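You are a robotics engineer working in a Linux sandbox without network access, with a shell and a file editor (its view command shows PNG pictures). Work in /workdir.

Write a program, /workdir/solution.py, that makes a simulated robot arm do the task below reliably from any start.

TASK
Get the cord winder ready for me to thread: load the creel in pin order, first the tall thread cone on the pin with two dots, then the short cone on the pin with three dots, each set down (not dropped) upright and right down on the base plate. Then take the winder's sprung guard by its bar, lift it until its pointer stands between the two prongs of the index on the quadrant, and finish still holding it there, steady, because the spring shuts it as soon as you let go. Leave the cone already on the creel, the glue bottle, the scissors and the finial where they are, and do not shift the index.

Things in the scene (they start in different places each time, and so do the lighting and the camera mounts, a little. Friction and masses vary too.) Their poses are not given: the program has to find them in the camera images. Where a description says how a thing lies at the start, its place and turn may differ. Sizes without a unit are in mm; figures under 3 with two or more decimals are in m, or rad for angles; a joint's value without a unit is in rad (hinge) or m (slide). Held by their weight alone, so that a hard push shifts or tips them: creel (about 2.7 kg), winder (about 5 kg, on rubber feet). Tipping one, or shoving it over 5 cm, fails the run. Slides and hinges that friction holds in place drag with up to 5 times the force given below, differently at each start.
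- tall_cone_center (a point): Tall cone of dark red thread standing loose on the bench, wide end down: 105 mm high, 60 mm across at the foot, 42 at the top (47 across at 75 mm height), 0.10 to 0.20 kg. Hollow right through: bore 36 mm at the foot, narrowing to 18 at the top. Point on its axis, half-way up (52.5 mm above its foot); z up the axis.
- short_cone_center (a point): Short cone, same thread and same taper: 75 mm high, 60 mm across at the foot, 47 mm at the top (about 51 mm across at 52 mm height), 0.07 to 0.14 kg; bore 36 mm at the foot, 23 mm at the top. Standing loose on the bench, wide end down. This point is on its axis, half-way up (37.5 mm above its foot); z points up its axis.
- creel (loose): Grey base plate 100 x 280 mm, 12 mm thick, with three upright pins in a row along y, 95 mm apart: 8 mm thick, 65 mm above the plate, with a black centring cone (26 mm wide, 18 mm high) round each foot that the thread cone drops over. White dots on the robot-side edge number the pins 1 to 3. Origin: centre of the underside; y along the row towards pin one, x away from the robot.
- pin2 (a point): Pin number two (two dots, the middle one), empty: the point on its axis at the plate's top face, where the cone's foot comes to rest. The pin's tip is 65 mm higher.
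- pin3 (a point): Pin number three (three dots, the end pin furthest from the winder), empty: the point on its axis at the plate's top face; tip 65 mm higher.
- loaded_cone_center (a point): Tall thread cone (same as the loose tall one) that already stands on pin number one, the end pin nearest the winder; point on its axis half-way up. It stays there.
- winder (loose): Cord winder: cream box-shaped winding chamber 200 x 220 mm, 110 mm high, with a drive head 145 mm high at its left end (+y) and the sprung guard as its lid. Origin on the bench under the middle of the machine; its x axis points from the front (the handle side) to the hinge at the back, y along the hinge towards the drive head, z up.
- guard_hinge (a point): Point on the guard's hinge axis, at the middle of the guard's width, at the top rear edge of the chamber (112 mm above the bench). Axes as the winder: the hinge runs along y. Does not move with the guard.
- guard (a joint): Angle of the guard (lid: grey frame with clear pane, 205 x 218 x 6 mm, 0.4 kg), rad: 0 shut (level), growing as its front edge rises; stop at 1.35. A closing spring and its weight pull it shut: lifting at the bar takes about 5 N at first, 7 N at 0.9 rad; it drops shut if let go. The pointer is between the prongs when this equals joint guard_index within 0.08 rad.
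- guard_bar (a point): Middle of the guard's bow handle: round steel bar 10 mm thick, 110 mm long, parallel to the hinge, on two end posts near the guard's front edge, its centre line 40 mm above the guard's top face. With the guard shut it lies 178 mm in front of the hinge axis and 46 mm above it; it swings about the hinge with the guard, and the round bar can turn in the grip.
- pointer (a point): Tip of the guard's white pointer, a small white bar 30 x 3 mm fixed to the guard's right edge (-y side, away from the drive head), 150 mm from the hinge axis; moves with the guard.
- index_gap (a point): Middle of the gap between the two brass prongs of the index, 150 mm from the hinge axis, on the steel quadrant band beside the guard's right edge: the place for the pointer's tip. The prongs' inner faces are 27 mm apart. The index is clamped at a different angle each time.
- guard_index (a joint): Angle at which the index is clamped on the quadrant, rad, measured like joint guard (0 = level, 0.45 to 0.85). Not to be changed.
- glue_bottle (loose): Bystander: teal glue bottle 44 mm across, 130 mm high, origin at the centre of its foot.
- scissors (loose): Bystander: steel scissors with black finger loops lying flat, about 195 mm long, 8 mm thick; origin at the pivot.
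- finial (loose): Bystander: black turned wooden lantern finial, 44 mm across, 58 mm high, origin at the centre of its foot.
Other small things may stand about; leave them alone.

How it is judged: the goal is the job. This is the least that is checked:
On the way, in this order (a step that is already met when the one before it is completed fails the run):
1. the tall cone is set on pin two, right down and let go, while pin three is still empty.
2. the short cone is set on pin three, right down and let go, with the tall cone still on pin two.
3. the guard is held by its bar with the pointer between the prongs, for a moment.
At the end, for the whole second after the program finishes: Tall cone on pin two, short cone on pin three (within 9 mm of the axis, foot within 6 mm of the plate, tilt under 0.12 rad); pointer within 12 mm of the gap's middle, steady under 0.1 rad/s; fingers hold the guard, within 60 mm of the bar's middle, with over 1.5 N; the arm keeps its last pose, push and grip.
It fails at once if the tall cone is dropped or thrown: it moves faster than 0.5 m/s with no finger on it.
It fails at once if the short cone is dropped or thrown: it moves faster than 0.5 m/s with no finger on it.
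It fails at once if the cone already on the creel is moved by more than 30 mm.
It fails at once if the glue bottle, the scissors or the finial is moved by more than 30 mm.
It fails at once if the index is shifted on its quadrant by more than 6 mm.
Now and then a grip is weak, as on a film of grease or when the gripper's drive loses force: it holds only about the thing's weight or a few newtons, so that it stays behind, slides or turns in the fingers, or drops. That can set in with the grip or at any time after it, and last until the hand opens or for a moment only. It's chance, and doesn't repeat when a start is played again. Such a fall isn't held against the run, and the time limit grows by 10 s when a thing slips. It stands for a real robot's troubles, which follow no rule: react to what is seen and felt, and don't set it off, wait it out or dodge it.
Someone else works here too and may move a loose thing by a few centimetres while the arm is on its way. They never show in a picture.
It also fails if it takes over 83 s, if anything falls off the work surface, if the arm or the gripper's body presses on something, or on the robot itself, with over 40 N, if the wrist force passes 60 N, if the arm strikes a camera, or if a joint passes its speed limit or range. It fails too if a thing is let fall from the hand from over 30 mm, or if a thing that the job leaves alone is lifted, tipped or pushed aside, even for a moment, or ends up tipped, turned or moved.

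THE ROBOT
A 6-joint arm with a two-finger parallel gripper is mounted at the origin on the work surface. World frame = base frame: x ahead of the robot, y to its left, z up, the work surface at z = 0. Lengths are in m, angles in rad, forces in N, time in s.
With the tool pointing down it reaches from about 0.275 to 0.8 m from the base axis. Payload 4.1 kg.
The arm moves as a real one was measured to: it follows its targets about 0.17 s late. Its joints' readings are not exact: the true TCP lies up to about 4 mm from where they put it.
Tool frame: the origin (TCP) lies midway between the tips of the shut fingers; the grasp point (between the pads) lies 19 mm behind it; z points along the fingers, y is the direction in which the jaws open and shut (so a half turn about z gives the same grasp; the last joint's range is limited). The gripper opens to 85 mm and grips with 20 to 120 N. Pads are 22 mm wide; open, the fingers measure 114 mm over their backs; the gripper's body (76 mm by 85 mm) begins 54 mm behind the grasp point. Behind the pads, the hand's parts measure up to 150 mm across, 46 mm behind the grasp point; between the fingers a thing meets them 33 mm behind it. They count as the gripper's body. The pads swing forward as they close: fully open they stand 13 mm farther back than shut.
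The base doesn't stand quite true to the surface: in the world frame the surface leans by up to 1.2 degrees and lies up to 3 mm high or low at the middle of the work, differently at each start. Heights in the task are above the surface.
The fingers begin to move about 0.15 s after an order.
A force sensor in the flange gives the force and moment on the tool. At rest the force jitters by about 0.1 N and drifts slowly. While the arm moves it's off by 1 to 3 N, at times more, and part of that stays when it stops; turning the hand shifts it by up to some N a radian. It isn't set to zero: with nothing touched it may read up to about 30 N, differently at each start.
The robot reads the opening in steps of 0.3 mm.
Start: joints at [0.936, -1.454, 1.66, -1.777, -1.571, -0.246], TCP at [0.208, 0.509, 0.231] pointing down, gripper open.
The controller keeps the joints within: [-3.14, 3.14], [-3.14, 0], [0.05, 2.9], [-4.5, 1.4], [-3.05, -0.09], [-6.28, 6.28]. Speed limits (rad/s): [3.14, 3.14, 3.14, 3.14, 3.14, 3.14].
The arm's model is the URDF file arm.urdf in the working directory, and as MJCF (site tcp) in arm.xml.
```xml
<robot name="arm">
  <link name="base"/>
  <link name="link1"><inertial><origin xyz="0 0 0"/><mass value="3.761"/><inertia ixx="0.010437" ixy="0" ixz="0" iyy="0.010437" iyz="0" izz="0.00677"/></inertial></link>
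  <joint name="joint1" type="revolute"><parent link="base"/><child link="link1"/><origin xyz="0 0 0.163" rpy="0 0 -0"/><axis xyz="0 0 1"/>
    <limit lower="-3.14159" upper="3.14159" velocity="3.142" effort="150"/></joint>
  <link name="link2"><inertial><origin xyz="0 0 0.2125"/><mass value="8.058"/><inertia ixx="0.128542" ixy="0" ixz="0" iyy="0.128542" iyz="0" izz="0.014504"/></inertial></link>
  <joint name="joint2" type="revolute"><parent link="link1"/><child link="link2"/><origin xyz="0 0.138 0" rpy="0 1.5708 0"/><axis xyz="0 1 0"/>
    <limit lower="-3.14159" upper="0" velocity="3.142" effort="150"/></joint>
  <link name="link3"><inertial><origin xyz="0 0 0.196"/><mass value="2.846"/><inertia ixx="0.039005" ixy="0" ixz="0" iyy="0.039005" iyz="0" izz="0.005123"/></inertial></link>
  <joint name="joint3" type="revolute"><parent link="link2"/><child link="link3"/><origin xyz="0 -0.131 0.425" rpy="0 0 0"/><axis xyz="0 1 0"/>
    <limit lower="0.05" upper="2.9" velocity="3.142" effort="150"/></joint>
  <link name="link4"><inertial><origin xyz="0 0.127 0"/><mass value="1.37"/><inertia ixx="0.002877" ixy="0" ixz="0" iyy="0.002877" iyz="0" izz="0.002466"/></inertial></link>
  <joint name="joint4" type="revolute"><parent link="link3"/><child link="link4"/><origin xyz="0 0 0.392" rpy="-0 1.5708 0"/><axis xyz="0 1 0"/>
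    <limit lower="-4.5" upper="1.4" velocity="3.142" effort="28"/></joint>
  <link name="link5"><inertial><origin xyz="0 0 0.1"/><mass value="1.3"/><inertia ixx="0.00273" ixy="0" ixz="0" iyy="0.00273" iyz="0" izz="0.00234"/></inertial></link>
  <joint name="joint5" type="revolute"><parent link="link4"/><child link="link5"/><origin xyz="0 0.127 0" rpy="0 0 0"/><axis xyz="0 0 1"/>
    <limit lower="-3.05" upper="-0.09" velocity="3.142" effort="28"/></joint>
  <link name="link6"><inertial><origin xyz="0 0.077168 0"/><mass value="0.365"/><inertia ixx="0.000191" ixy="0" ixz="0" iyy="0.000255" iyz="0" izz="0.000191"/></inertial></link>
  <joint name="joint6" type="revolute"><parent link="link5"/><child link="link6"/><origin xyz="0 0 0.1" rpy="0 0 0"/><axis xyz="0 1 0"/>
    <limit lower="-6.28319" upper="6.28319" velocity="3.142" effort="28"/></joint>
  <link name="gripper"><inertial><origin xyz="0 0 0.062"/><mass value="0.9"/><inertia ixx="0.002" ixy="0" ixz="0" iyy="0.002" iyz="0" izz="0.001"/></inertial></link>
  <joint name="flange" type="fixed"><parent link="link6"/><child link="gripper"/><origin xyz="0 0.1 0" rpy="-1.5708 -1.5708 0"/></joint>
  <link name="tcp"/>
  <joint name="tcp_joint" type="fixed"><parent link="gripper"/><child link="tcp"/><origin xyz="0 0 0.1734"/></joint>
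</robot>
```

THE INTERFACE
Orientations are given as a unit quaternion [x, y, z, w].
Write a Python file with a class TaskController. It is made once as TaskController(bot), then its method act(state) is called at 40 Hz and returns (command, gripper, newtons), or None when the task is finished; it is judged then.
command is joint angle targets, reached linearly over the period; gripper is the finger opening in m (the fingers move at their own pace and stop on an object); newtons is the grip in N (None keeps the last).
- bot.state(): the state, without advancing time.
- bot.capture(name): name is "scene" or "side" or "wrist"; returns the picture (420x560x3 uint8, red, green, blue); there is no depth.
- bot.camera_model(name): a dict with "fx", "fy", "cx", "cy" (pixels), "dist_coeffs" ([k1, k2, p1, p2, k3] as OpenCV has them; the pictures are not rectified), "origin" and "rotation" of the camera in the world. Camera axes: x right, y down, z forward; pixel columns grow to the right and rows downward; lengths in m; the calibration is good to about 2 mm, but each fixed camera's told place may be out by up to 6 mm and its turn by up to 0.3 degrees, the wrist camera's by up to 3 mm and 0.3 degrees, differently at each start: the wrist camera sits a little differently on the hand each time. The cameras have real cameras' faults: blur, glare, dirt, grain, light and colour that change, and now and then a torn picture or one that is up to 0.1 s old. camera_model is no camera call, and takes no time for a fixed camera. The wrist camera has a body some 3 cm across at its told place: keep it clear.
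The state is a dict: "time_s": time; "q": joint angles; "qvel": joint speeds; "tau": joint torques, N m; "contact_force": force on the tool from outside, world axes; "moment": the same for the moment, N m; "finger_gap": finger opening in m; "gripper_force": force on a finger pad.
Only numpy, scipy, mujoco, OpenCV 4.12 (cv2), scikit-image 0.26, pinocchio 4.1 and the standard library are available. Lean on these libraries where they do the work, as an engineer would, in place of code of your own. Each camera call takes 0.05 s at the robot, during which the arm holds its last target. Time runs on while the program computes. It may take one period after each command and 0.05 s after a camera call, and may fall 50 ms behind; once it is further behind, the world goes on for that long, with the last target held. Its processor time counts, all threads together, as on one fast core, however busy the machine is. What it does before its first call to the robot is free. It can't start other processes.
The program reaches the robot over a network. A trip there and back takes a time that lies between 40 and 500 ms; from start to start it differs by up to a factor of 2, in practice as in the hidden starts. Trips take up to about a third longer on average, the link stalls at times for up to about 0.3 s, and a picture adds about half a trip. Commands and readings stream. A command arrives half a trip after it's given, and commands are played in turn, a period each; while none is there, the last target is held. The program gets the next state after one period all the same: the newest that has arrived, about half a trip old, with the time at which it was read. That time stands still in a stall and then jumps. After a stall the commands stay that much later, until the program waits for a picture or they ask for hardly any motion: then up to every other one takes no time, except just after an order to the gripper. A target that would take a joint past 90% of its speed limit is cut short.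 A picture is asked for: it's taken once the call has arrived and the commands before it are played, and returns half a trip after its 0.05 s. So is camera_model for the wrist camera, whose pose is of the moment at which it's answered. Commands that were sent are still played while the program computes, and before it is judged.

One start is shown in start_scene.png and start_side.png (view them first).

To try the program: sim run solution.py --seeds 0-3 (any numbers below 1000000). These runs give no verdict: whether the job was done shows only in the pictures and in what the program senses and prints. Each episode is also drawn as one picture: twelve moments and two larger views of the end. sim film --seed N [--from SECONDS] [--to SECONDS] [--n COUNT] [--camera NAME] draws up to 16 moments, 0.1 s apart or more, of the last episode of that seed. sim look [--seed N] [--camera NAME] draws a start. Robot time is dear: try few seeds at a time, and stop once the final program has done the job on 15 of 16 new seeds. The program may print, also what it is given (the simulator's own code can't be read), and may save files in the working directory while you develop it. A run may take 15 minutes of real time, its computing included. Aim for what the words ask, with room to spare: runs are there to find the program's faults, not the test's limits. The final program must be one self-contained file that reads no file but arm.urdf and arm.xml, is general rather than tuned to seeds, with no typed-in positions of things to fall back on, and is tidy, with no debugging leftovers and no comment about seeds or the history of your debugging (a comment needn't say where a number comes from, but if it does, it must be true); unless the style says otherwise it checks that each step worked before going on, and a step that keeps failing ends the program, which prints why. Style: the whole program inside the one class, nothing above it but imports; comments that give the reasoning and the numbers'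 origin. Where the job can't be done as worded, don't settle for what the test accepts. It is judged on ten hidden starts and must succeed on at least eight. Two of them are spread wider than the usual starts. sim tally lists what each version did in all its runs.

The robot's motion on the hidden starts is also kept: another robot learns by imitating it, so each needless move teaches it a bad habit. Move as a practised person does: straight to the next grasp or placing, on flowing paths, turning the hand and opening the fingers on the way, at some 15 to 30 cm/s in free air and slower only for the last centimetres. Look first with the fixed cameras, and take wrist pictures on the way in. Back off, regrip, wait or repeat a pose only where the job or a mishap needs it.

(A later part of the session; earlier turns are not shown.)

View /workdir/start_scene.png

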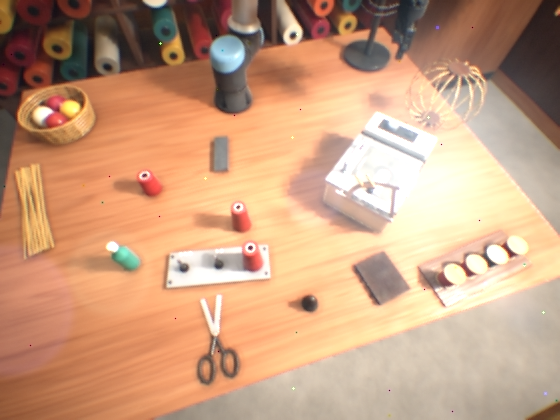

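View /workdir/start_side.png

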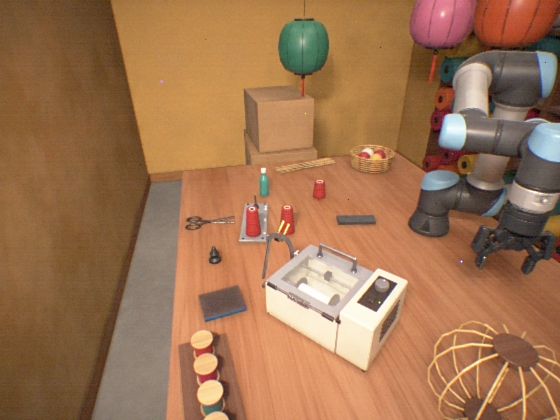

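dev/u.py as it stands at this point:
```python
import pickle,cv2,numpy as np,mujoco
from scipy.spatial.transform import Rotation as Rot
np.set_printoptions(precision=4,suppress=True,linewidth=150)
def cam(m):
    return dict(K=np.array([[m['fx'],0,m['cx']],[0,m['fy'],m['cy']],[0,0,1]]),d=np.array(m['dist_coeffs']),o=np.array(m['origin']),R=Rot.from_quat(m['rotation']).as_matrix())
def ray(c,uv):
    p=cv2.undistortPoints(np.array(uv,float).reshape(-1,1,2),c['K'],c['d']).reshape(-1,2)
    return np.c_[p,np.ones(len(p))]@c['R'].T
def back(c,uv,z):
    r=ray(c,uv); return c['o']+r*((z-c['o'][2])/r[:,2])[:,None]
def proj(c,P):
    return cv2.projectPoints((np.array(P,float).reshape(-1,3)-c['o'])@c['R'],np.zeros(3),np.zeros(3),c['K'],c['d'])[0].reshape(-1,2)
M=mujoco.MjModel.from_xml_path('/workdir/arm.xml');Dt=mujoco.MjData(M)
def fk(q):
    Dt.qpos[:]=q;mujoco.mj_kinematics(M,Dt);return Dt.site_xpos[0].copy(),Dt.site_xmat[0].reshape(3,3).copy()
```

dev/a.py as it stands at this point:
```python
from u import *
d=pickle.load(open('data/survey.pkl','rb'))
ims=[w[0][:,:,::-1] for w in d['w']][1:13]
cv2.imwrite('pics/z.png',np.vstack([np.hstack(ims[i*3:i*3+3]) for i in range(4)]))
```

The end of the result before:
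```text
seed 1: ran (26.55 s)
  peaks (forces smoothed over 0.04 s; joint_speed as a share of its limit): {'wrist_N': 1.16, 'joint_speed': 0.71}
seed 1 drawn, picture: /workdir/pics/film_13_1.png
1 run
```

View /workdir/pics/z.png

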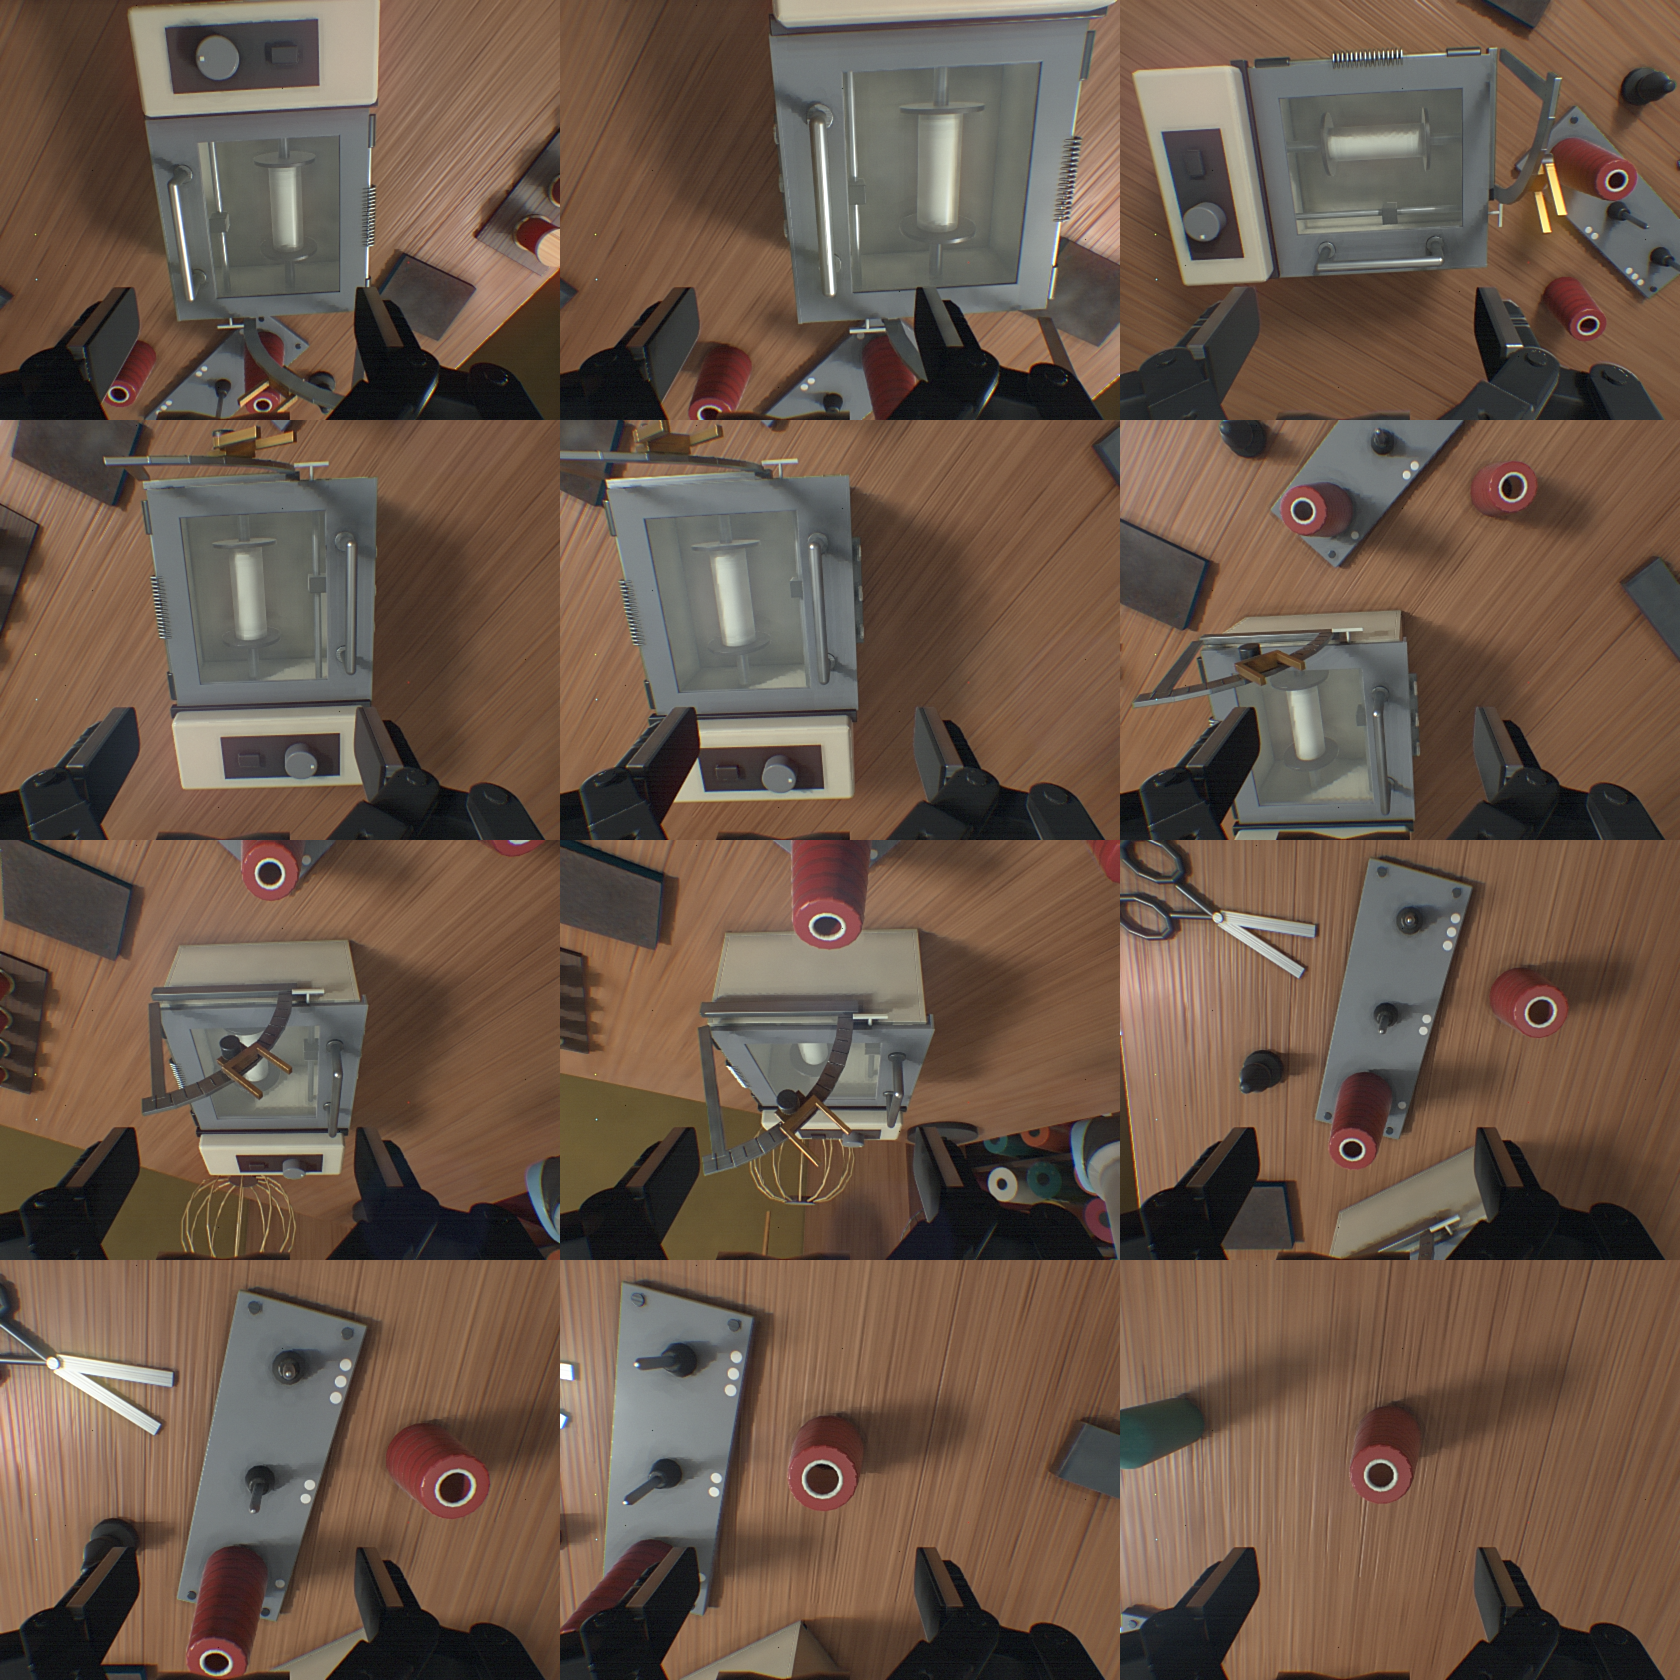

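```bash
cd /workdir; cat > dev/a.py <<'E'
from u import *
d=pickle.load(open('data/survey.pkl','rb'))
W=d['w'][1:13];C=[cam(w[1]) for w in W]
def tri(obs):
    A=np.zeros((3,3));b=np.zeros(3);rs=[]
    for k,u,v in obs:
        r=ray(C[k],[[u-560*(k%3),v-420*(k//3)]])[0];r/=np.linalg.norm(r);P=np.eye(3)-np.outer(r,r);A+=P;b+=P@C[k]['o'];rs.append((P,C[k]['o']))
    x=np.linalg.solve(A,b);return x,max(np.linalg.norm(P@(x-o)) for P,o in rs)
pts={'pane_hinge_head':[(0,367,135),(1,1041,62),(2,1279,98),(3,198,683),(4,679,691)],
'pane_hinge_q':[(1,1017,283),(2,1463,89),(3,180,518),(4,645,518)],
'pane_front_head':[(0,197,142),(1,843,72),(2,1296,236),(3,328,680),(4,810,688)],
'pane_front_q':[(0,216,297),(1,856,292),(2,1463,228),(3,327,511),(4,794,511)],
'guard_front_q':[(0,178,320),(1,797,322),(2,1486,268),(3,377,478),(4,850,478)],
'guard_front_head':[(0,146,120),(1,772,37),(2,1280,276),(3,372,702),(4,857,710)],
'panel_a':[(0,166,27),(2,1194,260),(3,339,777),(4,823,788)],
'panel_b':[(0,318,20),(2,1160,131),(3,225,779),(4,705,790)],
'panel_c':[(0,318,87),(2,1221,128),(3,220,737),(4,700,747)],
'panel_d':[(0,173,94),(2,1250,258),(3,339,734),(4,821,745)],
'head_hinge_out':[(2,1133,71),(3,182,788)],
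'head_front_out':[(2,1184,284),(4,852,798)],
'head_hinge_in':[(0,378,101),(2,1228,67),(3,173,718)],
'head_front_in':[(0,144,113),(2,1268,279),(4,853,723)],
'pointer_tip':[(1,850,331),(2,1501,226),(3,328,463),(4,797,461),(6,324,991),(7,887,1017)],
'quad_top':[(2,1557,76),(3,105,461),(5,1134,701),(6,143,1106),(7,704,1165)],
'prong_lo_tip':[(2,1546,232),(3,296,436),(5,1303,667),(6,291,1070),(7,848,1131)],
'prong_hi_tip':[(2,1561,214),(5,1262,681),(6,261,1097),(7,816,1165)],
'prong_lo_root':[(6,259,1047),(7,817,1103)],
'prong_hi_root':[(6,224,1068),(7,781,1127)],
'rail_front':[(6,292,994),(7,857,1005),(5,1333,633)],
'rail_back':[(6,153,992),(7,703,1007),(5,1200,638)],
'bar_q':[(0,192,299),(1,831,294),(2,1441,263),(3,352,538),(4,817,538)],
'bar_h':[(0,176,178),(1,818,118),(2,1317,269),(3,351,673),(4,824,682)],
'side_bot_front':[(6,350,940),(7,917,930),(5,1400,611)],
'side_bot_back':[(6,181,946),(7,725,933)],
}
X={k:tri(v) for k,v in pts.items()}
a,b,c,e=[X[k][0] for k in list(pts)[:4]]
ex=(a+b-c-e);ex/=np.linalg.norm(ex);ey=a+c-b-e;ey-=ex*(ey@ex);ey/=np.linalg.norm(ey);R=np.c_[ex,ey,np.cross(ex,ey)];o=(a+b+c+e)/4
print(o,R)
for k,(x,r) in X.items():print(k,((x-o)@R+[0,0,.118])*1000,round(r*1000,1))
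cp={'c1':[(8,1369,857),(9,239,1289),(10,623,1282)],'c2':[(8,1474,885),(9,368,1324),(10,755,1315)],'c3':[(8,1315,1120),(9,177,1597)],'c4':[(8,1399,1138),(9,277,1620),(10,704,1613)],
'd3a':[(8,1455,918),(9,345,1364),(10,736,1357)],'d3b':[(8,1451,932),(9,340,1381),(10,733,1373)],'d3c':[(8,1448,945),(9,335,1398),(10,731,1390)],'d2a':[(8,1426,1019),(9,309,1485),(10,716,1478)],'d2b':[(8,1423,1031),(9,305,1498),(10,714,1491)],
'tip2':[(8,1382,1029),(9,254,1508),(10,627,1501)],'tip3':[(8,1409,918),(9,290,1372),(10,638,1364)],'loaded':[(8,1353,1149),(9,217,1661),(5,1304,510),(6,269,873),(7,826,925)],'short':[(8,1540,1012),(9,455,1487),(10,822,1478),(5,1513,486)]}
X={k:tri(v) for k,v in cp.items()}
a,b,c,e=[X[k][0] for k in list(cp)[:4]];o=(a+b+c+e)/4
ey=c+e-a-b;ey/=np.linalg.norm(ey);ex=a+c-b-e;ex-=ey*(ex@ey);ex/=np.linalg.norm(ex);R=np.c_[ex,ey,np.cross(ex,ey)];print(o,R)
for k,(x,r) in X.items():print(k,x,((x-o)@R+[0,0,.012])*1000,round(r*1000,1))
# lag
L=d['log'];t=np.array([l[0]['time_s'] for l in L]);q=np.array([l[0]['q'] for l in L]);u=np.array([l[1] for l in L])
for i in range(0,75,3):print(i,t[i],u[i,0].round(4),q[i,0].round(4),L[i][0]['contact_force'])
for i in range(len(L)-60,len(L),3):print(L[i][0]['finger_gap'],L[i][0]['gripper_force'],end='; ')
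cv2.imwrite('pics/z.png',np.vstack([np.hstack([cv2.resize(W[6][0][100:340,110:390,::-1],None,fx=3,fy=3,interpolation=2),cv2.resize(W[7][0][120:360,120:400,::-1],None,fx=3,fy=3,interpolation=2)]),np.hstack([cv2.resize(d['w'][k][0][:,:,::-1],None,fx=1.5,fy=1.5) for k in (12,13)])]))
E
python dev/a.py
```

View /workdir/pics/z.png

```text
[0.5503 0.2432 0.1236] [[ 0.7918 -0.6094  0.0413]
 [ 0.6087  0.7929  0.0294]
 [-0.0506  0.0018  0.9987]]
pane_hinge_head [ 68.9219  81.1599 117.425 ] 19.2
pane_hinge_q [ 62.888  -81.1599 118.575 ] 2.4
pane_front_head [-66.5528  80.3399 118.575 ] 2.1
pane_front_q [-65.2572 -80.3399 117.425 ] 1.7
guard_front_q [-110.2378 -104.9519  114.9744] 2.4
guard_front_head [-109.2075  102.728   120.6701] 2.3
panel_a [-75.3982 172.2657 147.4398] 2.6
panel_b [ 40.4962 173.306  150.4955] 1.8
panel_c [ 40.0678 124.8047 147.5221] 2.9
panel_d [-76.154  122.6669 146.3208] 4.1
head_hinge_out [ 87.8162 185.0056 151.8128] 0.0
head_front_out [-103.2115  189.2026  140.506 ] 0.0
head_hinge_in [ 89.5423 110.5188 142.403 ] 2.7
head_front_in [-106.2281  110.3205  130.984 ] 0.8
pointer_tip [ -67.9963 -121.013   106.1157] 2.7
quad_top [  68.4581 -118.2887  235.2115] 3.7
prong_lo_tip [ -39.6042 -128.0386  207.1303] 2.7
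prong_hi_tip [ -18.5448 -128.6046  231.8746] 3.4
prong_lo_root [ -13.4054 -133.1378  188.0198] 0.5
prong_hi_root [  12.2248 -129.3605  206.3085] 0.8
rail_front [ -36.8861 -112.0956   91.6738] 4.0
rail_back [ 103.7968 -112.7856   94.2631] 1.0
bar_q [-84.2894 -59.1523 151.6078] 3.8
bar_h [-84.0104  55.8512 154.6476] 3.3
side_bot_front [ -98.5397 -107.5324   -5.3026] 1.9
side_bot_back [ 100.7984 -105.1516   -2.1174] 1.6
[ 0.6611 -0.0477  0.0022] [[ 0.9876  0.1323  0.0843]
 [-0.1333  0.9911  0.0065]
 [-0.0827 -0.0176  0.9964]]
c1 [ 0.6922 -0.1942  0.0025] [  50.2214 -141.1251   14.0421] 0.5
c2 [ 0.5925 -0.1821  0.0068] [ -50.2214 -142.3192    9.9579] 0.5
c3 [ 0.7303  0.0908 -0.0066] [ 50.62   146.5315   9.9579] 0.2
c4 [0.6294 0.0948 0.006 ] [-50.62   136.9128  14.0421] 0.8
d3a [ 0.6053 -0.1507  0.0081] [ -41.9064 -109.5975   12.5206] 0.2
d3b [ 0.607  -0.1378  0.0081] [-41.8691 -96.6045  12.7928] 0.5
d3c [ 0.6083 -0.1248  0.008 ] [-42.3422 -83.4769  12.8239] 0.7
d2a [ 0.6187 -0.0493  0.008 ] [-42.0977  -7.2564  14.2149] 0.3
d2b [ 0.6203 -0.0365  0.0074] [-42.2277   5.5493  13.8848] 0.6
tip2 [ 0.6619 -0.0504  0.0701] [-4.5126 -3.7977 79.7857] 0.5
tip3 [ 0.6495 -0.1443  0.0709] [ -4.28   -98.4664  78.8601] 0.9
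loaded [0.6741 0.0441 0.1138] [ -8.6558  90.7388 124.9118] 1.6
short [ 0.5283 -0.0839  0.0736] [-132.1984  -54.724    71.795 ] 1.6
0 0.0 0.9359 0.9359 [ 0.5997 -4.5587 -1.9726]
3 0.5667 0.9342 0.9359 [ 0.6626 -4.4805 -1.8986]
6 0.6417 0.9277 0.9359 [ 0.5669 -4.4429 -1.8944]
9 0.7167 0.9148 0.9355 [ 0.2688 -4.4697 -2.4988]
12 0.8 0.8956 0.9332 [ 0.1493 -4.1818 -2.5262]
15 0.8667 0.8711 0.928 [ 0.044  -3.6129 -3.0946]
18 0.9417 0.8433 0.9173 [ 0.0264 -2.8284 -2.9304]
21 1.025 0.8148 0.8996 [ 0.3547 -3.3154 -2.7259]
24 1.0917 0.788 0.8814 [ 0.353  -2.4625 -2.5426]
27 1.1667 0.7653 0.8571 [ 0.89   -2.7058 -3.3456]
30 1.2417 0.7483 0.8306 [ 2.2995 -1.9375 -2.4753]
33 1.325 0.7378 0.8017 [ 3.262  -1.1119 -1.411 ]
36 1.3917 0.7332 0.7809 [ 3.8647 -0.6128 -1.6876]
39 1.4667 0.7324 0.7617 [ 3.8942  0.1478 -2.091 ]
42 1.55 0.7324 0.7467 [ 3.4626  0.4409 -1.4055]
45 1.6167 0.7324 0.7397 [ 2.9857  1.2411 -1.8579]
48 1.7 0.7324 0.7353 [ 2.8656  0.4124 -2.0181]
51 1.7667 0.7324 0.7337 [ 2.7535  0.7302 -2.0664]
54 1.8417 0.7324 0.733 [ 2.5153  0.8533 -2.0014]
57 1.9167 0.7324 0.7327 [ 2.5189  0.6981 -2.1736]
60 1.9917 0.7314 0.7325 [ 2.6835  0.9148 -2.012 ]
63 2.0667 0.725 0.7324 [ 2.4907  0.905  -2.015 ]
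66 2.15 0.7098 0.7323 [ 2.4874  1.0109 -2.1319]
69 2.225 0.6843 0.7306 [ 2.9336  1.4821 -1.9275]
72 2.2917 0.6485 0.7257 [ 2.5477  1.8409 -1.6988]
0.08509399999999999 0.0; 0.08509399999999999 0.0; 0.08509399999999999 0.0; 0.08509399999999999 0.0; 0.08265499999999999 0.0; 0.073983 0.0; 0.063414 0.0; 0.051218999999999994 0.0; 0.039566 0.0; 0.030351999999999997 0.0; 0.017072999999999998 0.0; 0.0054199999999999995 0.0; 0.0 0.0; 0.0 0.0; 0.0 0.0; 0.0 0.0; 0.0 0.0; 0.0 0.0; 0.0 0.0; 0.0 0.0;
```

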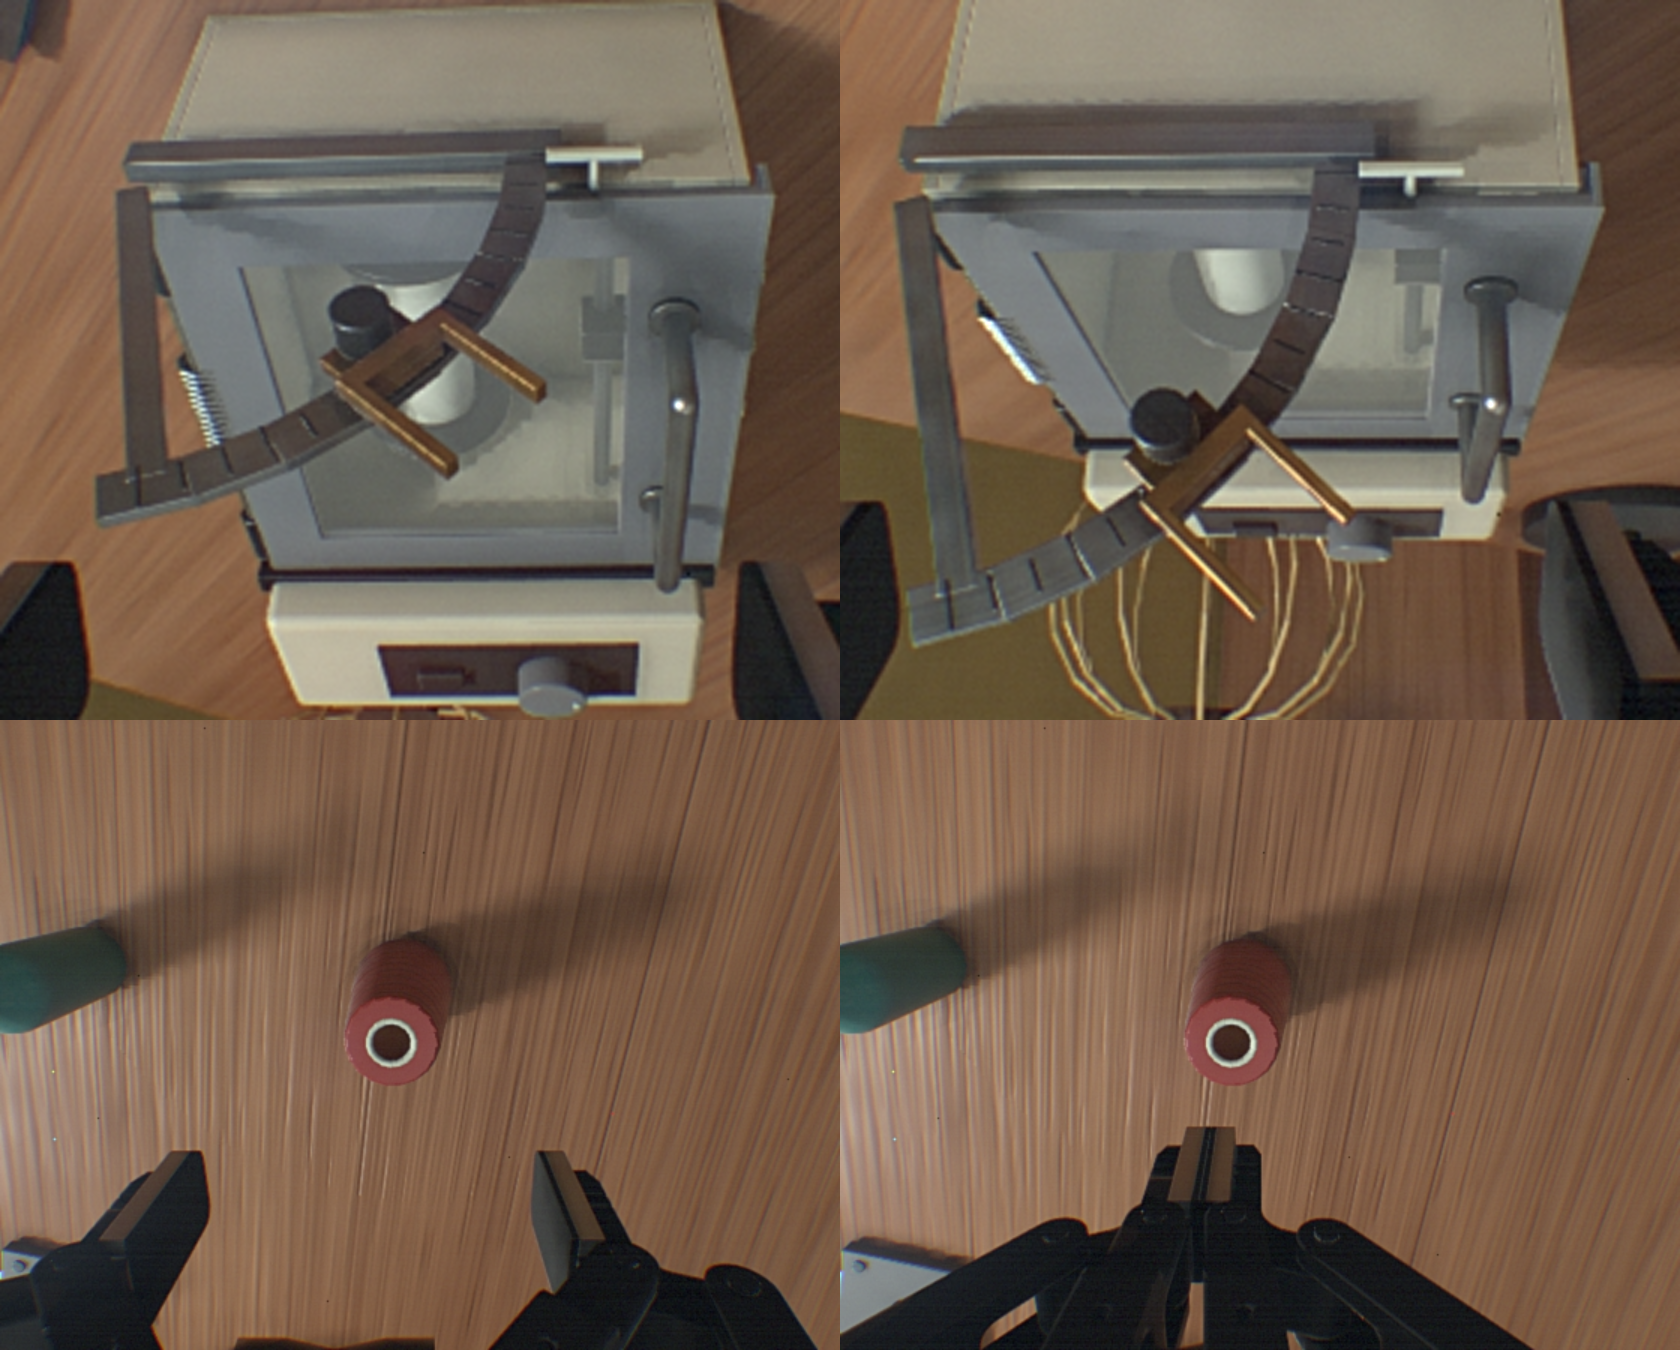

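```bash
cd /workdir; cat > dev/a.py <<'E'
from u import *
D=[pickle.load(open(f'data/p{k}.pkl','rb')) for k in range(12)]
rows=[]
for k in (1,5,6,7,8):
    im=D[k]['scene'][0];f=np.log(cv2.GaussianBlur(im.astype(np.float32),(0,0),1.0)+12)
    red=f[...,0]+f[...,2]*.7-1.7*f[...,1];warm=f[...,0]-f[...,2];yel=f[...,1]-f[...,2]
    g=lambda a,lo,hi:cv2.cvtColor(np.clip((a-lo)/(hi-lo)*255,0,255).astype(np.uint8),cv2.COLOR_GRAY2BGR)
    rows.append(np.hstack([a[90:340,70:450] for a in(im[:,:,::-1],g(red,-.2,1),g(warm,-.2,1.2),g(yel,-.2,.7))]))
cv2.imwrite('pics/z.png',np.vstack(rows))
ims=[d['wrist'][0][:,:,::-1] for d in D]
cv2.imwrite('pics/z2.png',np.vstack([np.hstack(ims[i*4:i*4+4]) for i in range(3)])[::2,::2])
E
python dev/a.py
```

View /workdir/pics/z.png

View /workdir/pics/z2.png

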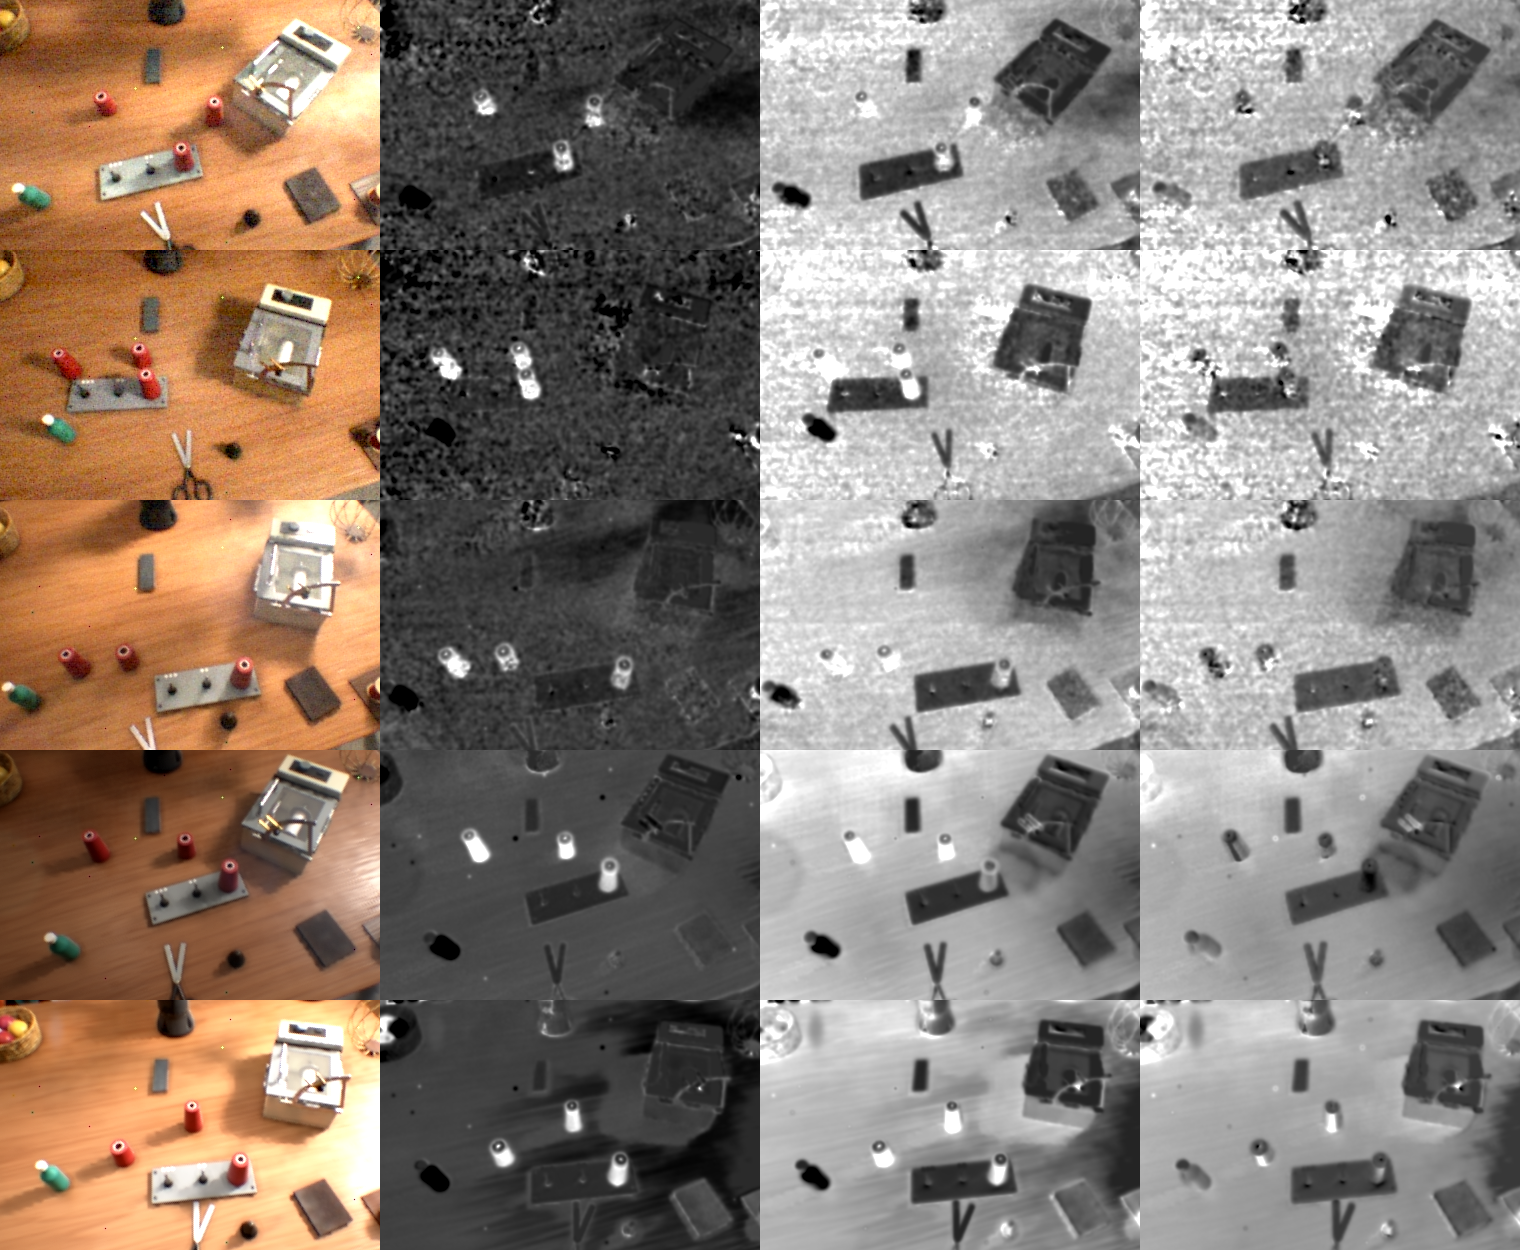

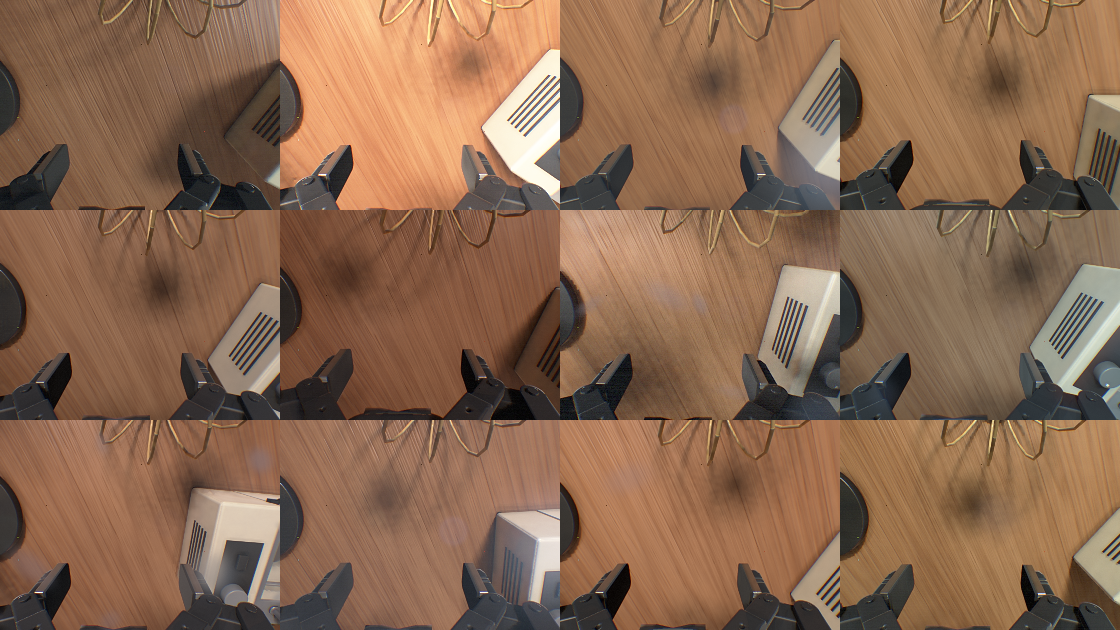

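```bash
cd /workdir; cat > dev/cal.py <<'E'
from u import *
from scipy.optimize import least_squares
d=pickle.load(open('data/survey.pkl','rb'))
W=d['w'][1:9];C=[cam(w[1]) for w in W]
F=[np.log(cv2.GaussianBlur(cv2.undistort(w[0],c['K'],c['d']).astype(np.float32),(0,0),.8)+30) for w,c in zip(W,C)]
dims=dict(gf=-105,gy=109,px0=-61,px1=69,py=80,qx0=-72,qx1=45,qy0=124,qy1=172,qz=145.5,hx0=-100,hx1=98,hy0=115,hy1=188,hz=145,bx=-100,by=-110,bz=3,barx=-78,barz=158)
def lines(D):
    g=lambda *k:[D[i] for i in k];L={}
    def rect(n,x0,x1,y0,y1,z,vs):
        c=[(x0,y0,z),(x1,y0,z),(x1,y1,z),(x0,y1,z)]
        for i,s in enumerate(['y0','x1','y1','x0']):
            if vs.get(s,1):L[n+s]=(c[i],c[(i+1)%4])
    rect('guard',D['gf'],95,-109,109,118,dict(x1=0))
    rect('pane',D['px0'],D['px1'],-D['py'],D['py'],118,{})
    rect('panel',*g('qx0','qx1','qy0','qy1','qz'),{})
    rect('head',*g('hx0','hx1','hy0','hy1','hz'),{})
    L['bot']=((-100,D['by'],D['bz']),(100,D['by'],D['bz']))
    L['vf']=((D['bx'],D['by'],5),(D['bx'],D['by'],100));L['vb']=((-D['bx'],D['by'],5),(-D['bx'],D['by'],90))
    return L
keys=[k for k in dims if k not in('barx','barz')]
x=np.r_[.5503-.004*.79,.2432-.004*.61,-.004,0,0,.655,np.zeros(6),[dims[k] for k in keys]]
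def pr(x,k,P):
    R=Rot.from_euler('xyz',x[3:6]).as_matrix();c=C[k]
    Q=((np.array(P)/1000@R.T+x[:3]-c['o'])@c['R']-x[6:9])@Rot.from_rotvec(x[9:12]).as_matrix()
    return Q[:,:2]/Q[:,2:]*np.diag(c['K'])[:2]+c['K'][:2,2]
x0=x.copy()
for reach in (7,5,4,3,2,2):
    L=lines(dict(zip(keys,x[12:])));obs=[]
    for k in range(8):
        for n,(a,b) in L.items():
            if n in('bot','vf','vb') and k<5:continue
            t=np.linspace(.08,.92,16)[:,None];P=np.array(a)*(1-t)+np.array(b)*t;p=pr(x,k,P);T=p[-1]-p[0];T/=np.linalg.norm(T);N=np.array([-T[1],T[0]])
            s=np.arange(-reach-1,reach+1.1,.25);G=(p[:,None]+s[None,:,None]*N).astype(np.float32)
            v=cv2.remap(F[k],G[...,0],G[...,1],cv2.INTER_CUBIC);g=np.linalg.norm(v[:,8:]-v[:,:-8],axis=2);j=g.argmax(1)
            ok=(j>0)&(j<g.shape[1]-1)&(p[:,0]>5)&(p[:,0]<555)&(p[:,1]>5)&((p[:,1]<280)|((p[:,1]<400)&(p[:,0]>145)&(p[:,0]<350)))&(g.max(1)>.06)
            if ok.sum()>3:obs.append((k,n,t[ok],(p+s[4:-4][j][:,None]*N)[ok],N))
    def res(x):
        L=lines(dict(zip(keys,x[12:])))
        return np.concatenate([(pr(x,k,np.array(L[n][0])*(1-t)+np.array(L[n][1])*t)-m)@N for k,n,t,m,N in obs]+[x[6:9]/.003,x[9:12]/.005,(x[12:]-x0[12:])/5,[(x[12]+105)*10]])
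    r=least_squares(res,x,loss='soft_l1',f_scale=.5,x_scale='jac',max_nfev=15);x=r.x;print(np.median(abs(r.fun)),x[:12])
print({k:round(float(v),1) for k,v in zip(keys,x[12:])})
def tri(obs):
    def f(P): return np.concatenate([pr(x,k,[P])[0]-cv2.undistortPoints(np.array([[[u-560*(k%3),v-420*(k//3)]]],float),C[k]['K'],C[k]['d'],P=C[k]['K']).ravel() for k,u,v in obs])
    r=least_squares(f,[0,0,100.],loss='soft_l1');return r.x,abs(r.fun).max()
z6=lambda u,v:(6,110+(u-1)/3,840+100+(v-1)/3);z7=lambda u,v:(7,560+120+(u-841)/3,840+120+(v-1)/3)
for n,o in {'pointer_tip':[(1,850,331),(2,1501,226),(3,328,463),(4,797,461),z6(641,154),z7(1463,170)],
'quad_top':[(2,1557,76),(3,105,461),(5,1134,701),z6(97,497),z7(910,615)],
'lo_tip':[(2,1546,232),(3,296,436),(5,1303,667),z6(541,392),z7(1352,520)],
'hi_tip':[(2,1561,214),(5,1262,681),z6(452,468),z7(1255,617)],
'lo_root':[z6(442,323),z7(1248,430),(5,1281,654)],'hi_root':[z6(340,385),z7(1141,502),(5,1243,668)],
'knob':[z6(358,308),z7(1160,413),(5,1248,649)],
'bar_q':[(0,192,299),(1,831,294),(2,1441,263),(3,352,538),(4,817,538),z6(683,403),z7(1494,403)],
'bar_h':[(0,176,178),(1,818,118),(2,1317,269),(3,351,673),(4,824,682)]}.items():
    P,e=tri(o);print(n,P,e,'r,ang',np.hypot(100-P[0],P[2]-112),np.arctan2(P[2]-112,100-P[0]))
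L=lines(dict(zip(keys,x[12:])));out=[]
for k in range(8):
    im=cv2.undistort(W[k][0],C[k]['K'],C[k]['d'])[:,:,::-1].copy()
    for a,b in L.values():
        p=(pr(x,k,[a,b])*16).astype(int);cv2.line(im,tuple(p[0]),tuple(p[1]),(0,255,0),1,cv2.LINE_AA,4)
    out.append(im)
out.append(out[0]*0);cv2.imwrite('pics/z.png',np.vstack([np.hstack(out[i*3:i*3+3]) for i in range(3)]))
E
python dev/cal.py
```

View /workdir/pics/z.png

```text
0.5877794055197071 [ 0.5452  0.2389 -0.0036  0.0097  0.0089  0.6585 -0.0012 -0.0005  0.0006  0.0047  0.0074  0.0003]
0.36874673942092717 [ 0.5442  0.2391 -0.0025  0.015   0.0157  0.6627 -0.0016 -0.0001 -0.001   0.0058  0.0088 -0.0003]
0.3292495361935037 [ 0.5448  0.2388 -0.0013  0.0095  0.0146  0.6642 -0.0012 -0.0002 -0.003   0.0048  0.008  -0.0019]
0.32518753545500634 [ 0.5452  0.2386 -0.0008  0.0066  0.0152  0.6656 -0.0014 -0.0001 -0.0044  0.0046  0.0082 -0.003 ]
0.2884749133435971 [ 0.545   0.2388 -0.0003  0.0084  0.0153  0.6658 -0.0015  0.     -0.0048  0.0046  0.0084 -0.0026]
0.2696127618051285 [ 0.5451  0.2388 -0.0001  0.009   0.0153  0.6657 -0.0015  0.0001 -0.0051  0.0046  0.0085 -0.0025]
{'gf': -107.8, 'gy': 109.0, 'px0': -61.7, 'px1': 71.9, 'py': 83.4, 'qx0': -70.4, 'qx1': 49.5, 'qy0': 129.1, 'qy1': 179.5, 'qz': 147.5, 'hx0': -99.7, 'hx1': 99.5, 'hy0': 111.6, 'hy1': 183.3, 'hz': 142.7, 'bx': -101.2, 'by': -108.2, 'bz': -0.7}
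pointer_tip [ -65.2423 -122.1274  113.5388] 1.399442399837426 r,ang 165.2495108903111 0.009312340741356234
quad_top [  77.9238 -118.5058  239.5862] 3.94653228546494 r,ang 129.48208462639184 1.3994628657494927
lo_tip [ -33.4524 -128.4889  216.7006] 1.7830963292238096 r,ang 169.62244463696095 0.6652514222701017
hi_tip [ -11.497  -128.3756  239.8355] 2.24133804364061 r,ang 169.62746688508014 0.8535593647229183
lo_root [  -7.0046 -129.1146  192.9761] 4.36549106452739 r,ang 134.19058938193157 0.6478092459393587
hi_root [  18.8434 -126.3391  211.069 ] 7.919918984698512 r,ang 128.06662296343907 0.884461333160591
knob [  15.7485 -133.5477  190.6197] 0.8791915538522233 r,ang 115.23617502616108 0.7508338294904447
bar_q [-78.1457 -57.3218 160.6644] 5.399803654541671 r,ang 184.6729610294535 0.2666661622677362
bar_h [-78.4443  58.7358 159.9888] 3.9816820744272547 r,ang 184.78444259228814 0.26271335068499996
```

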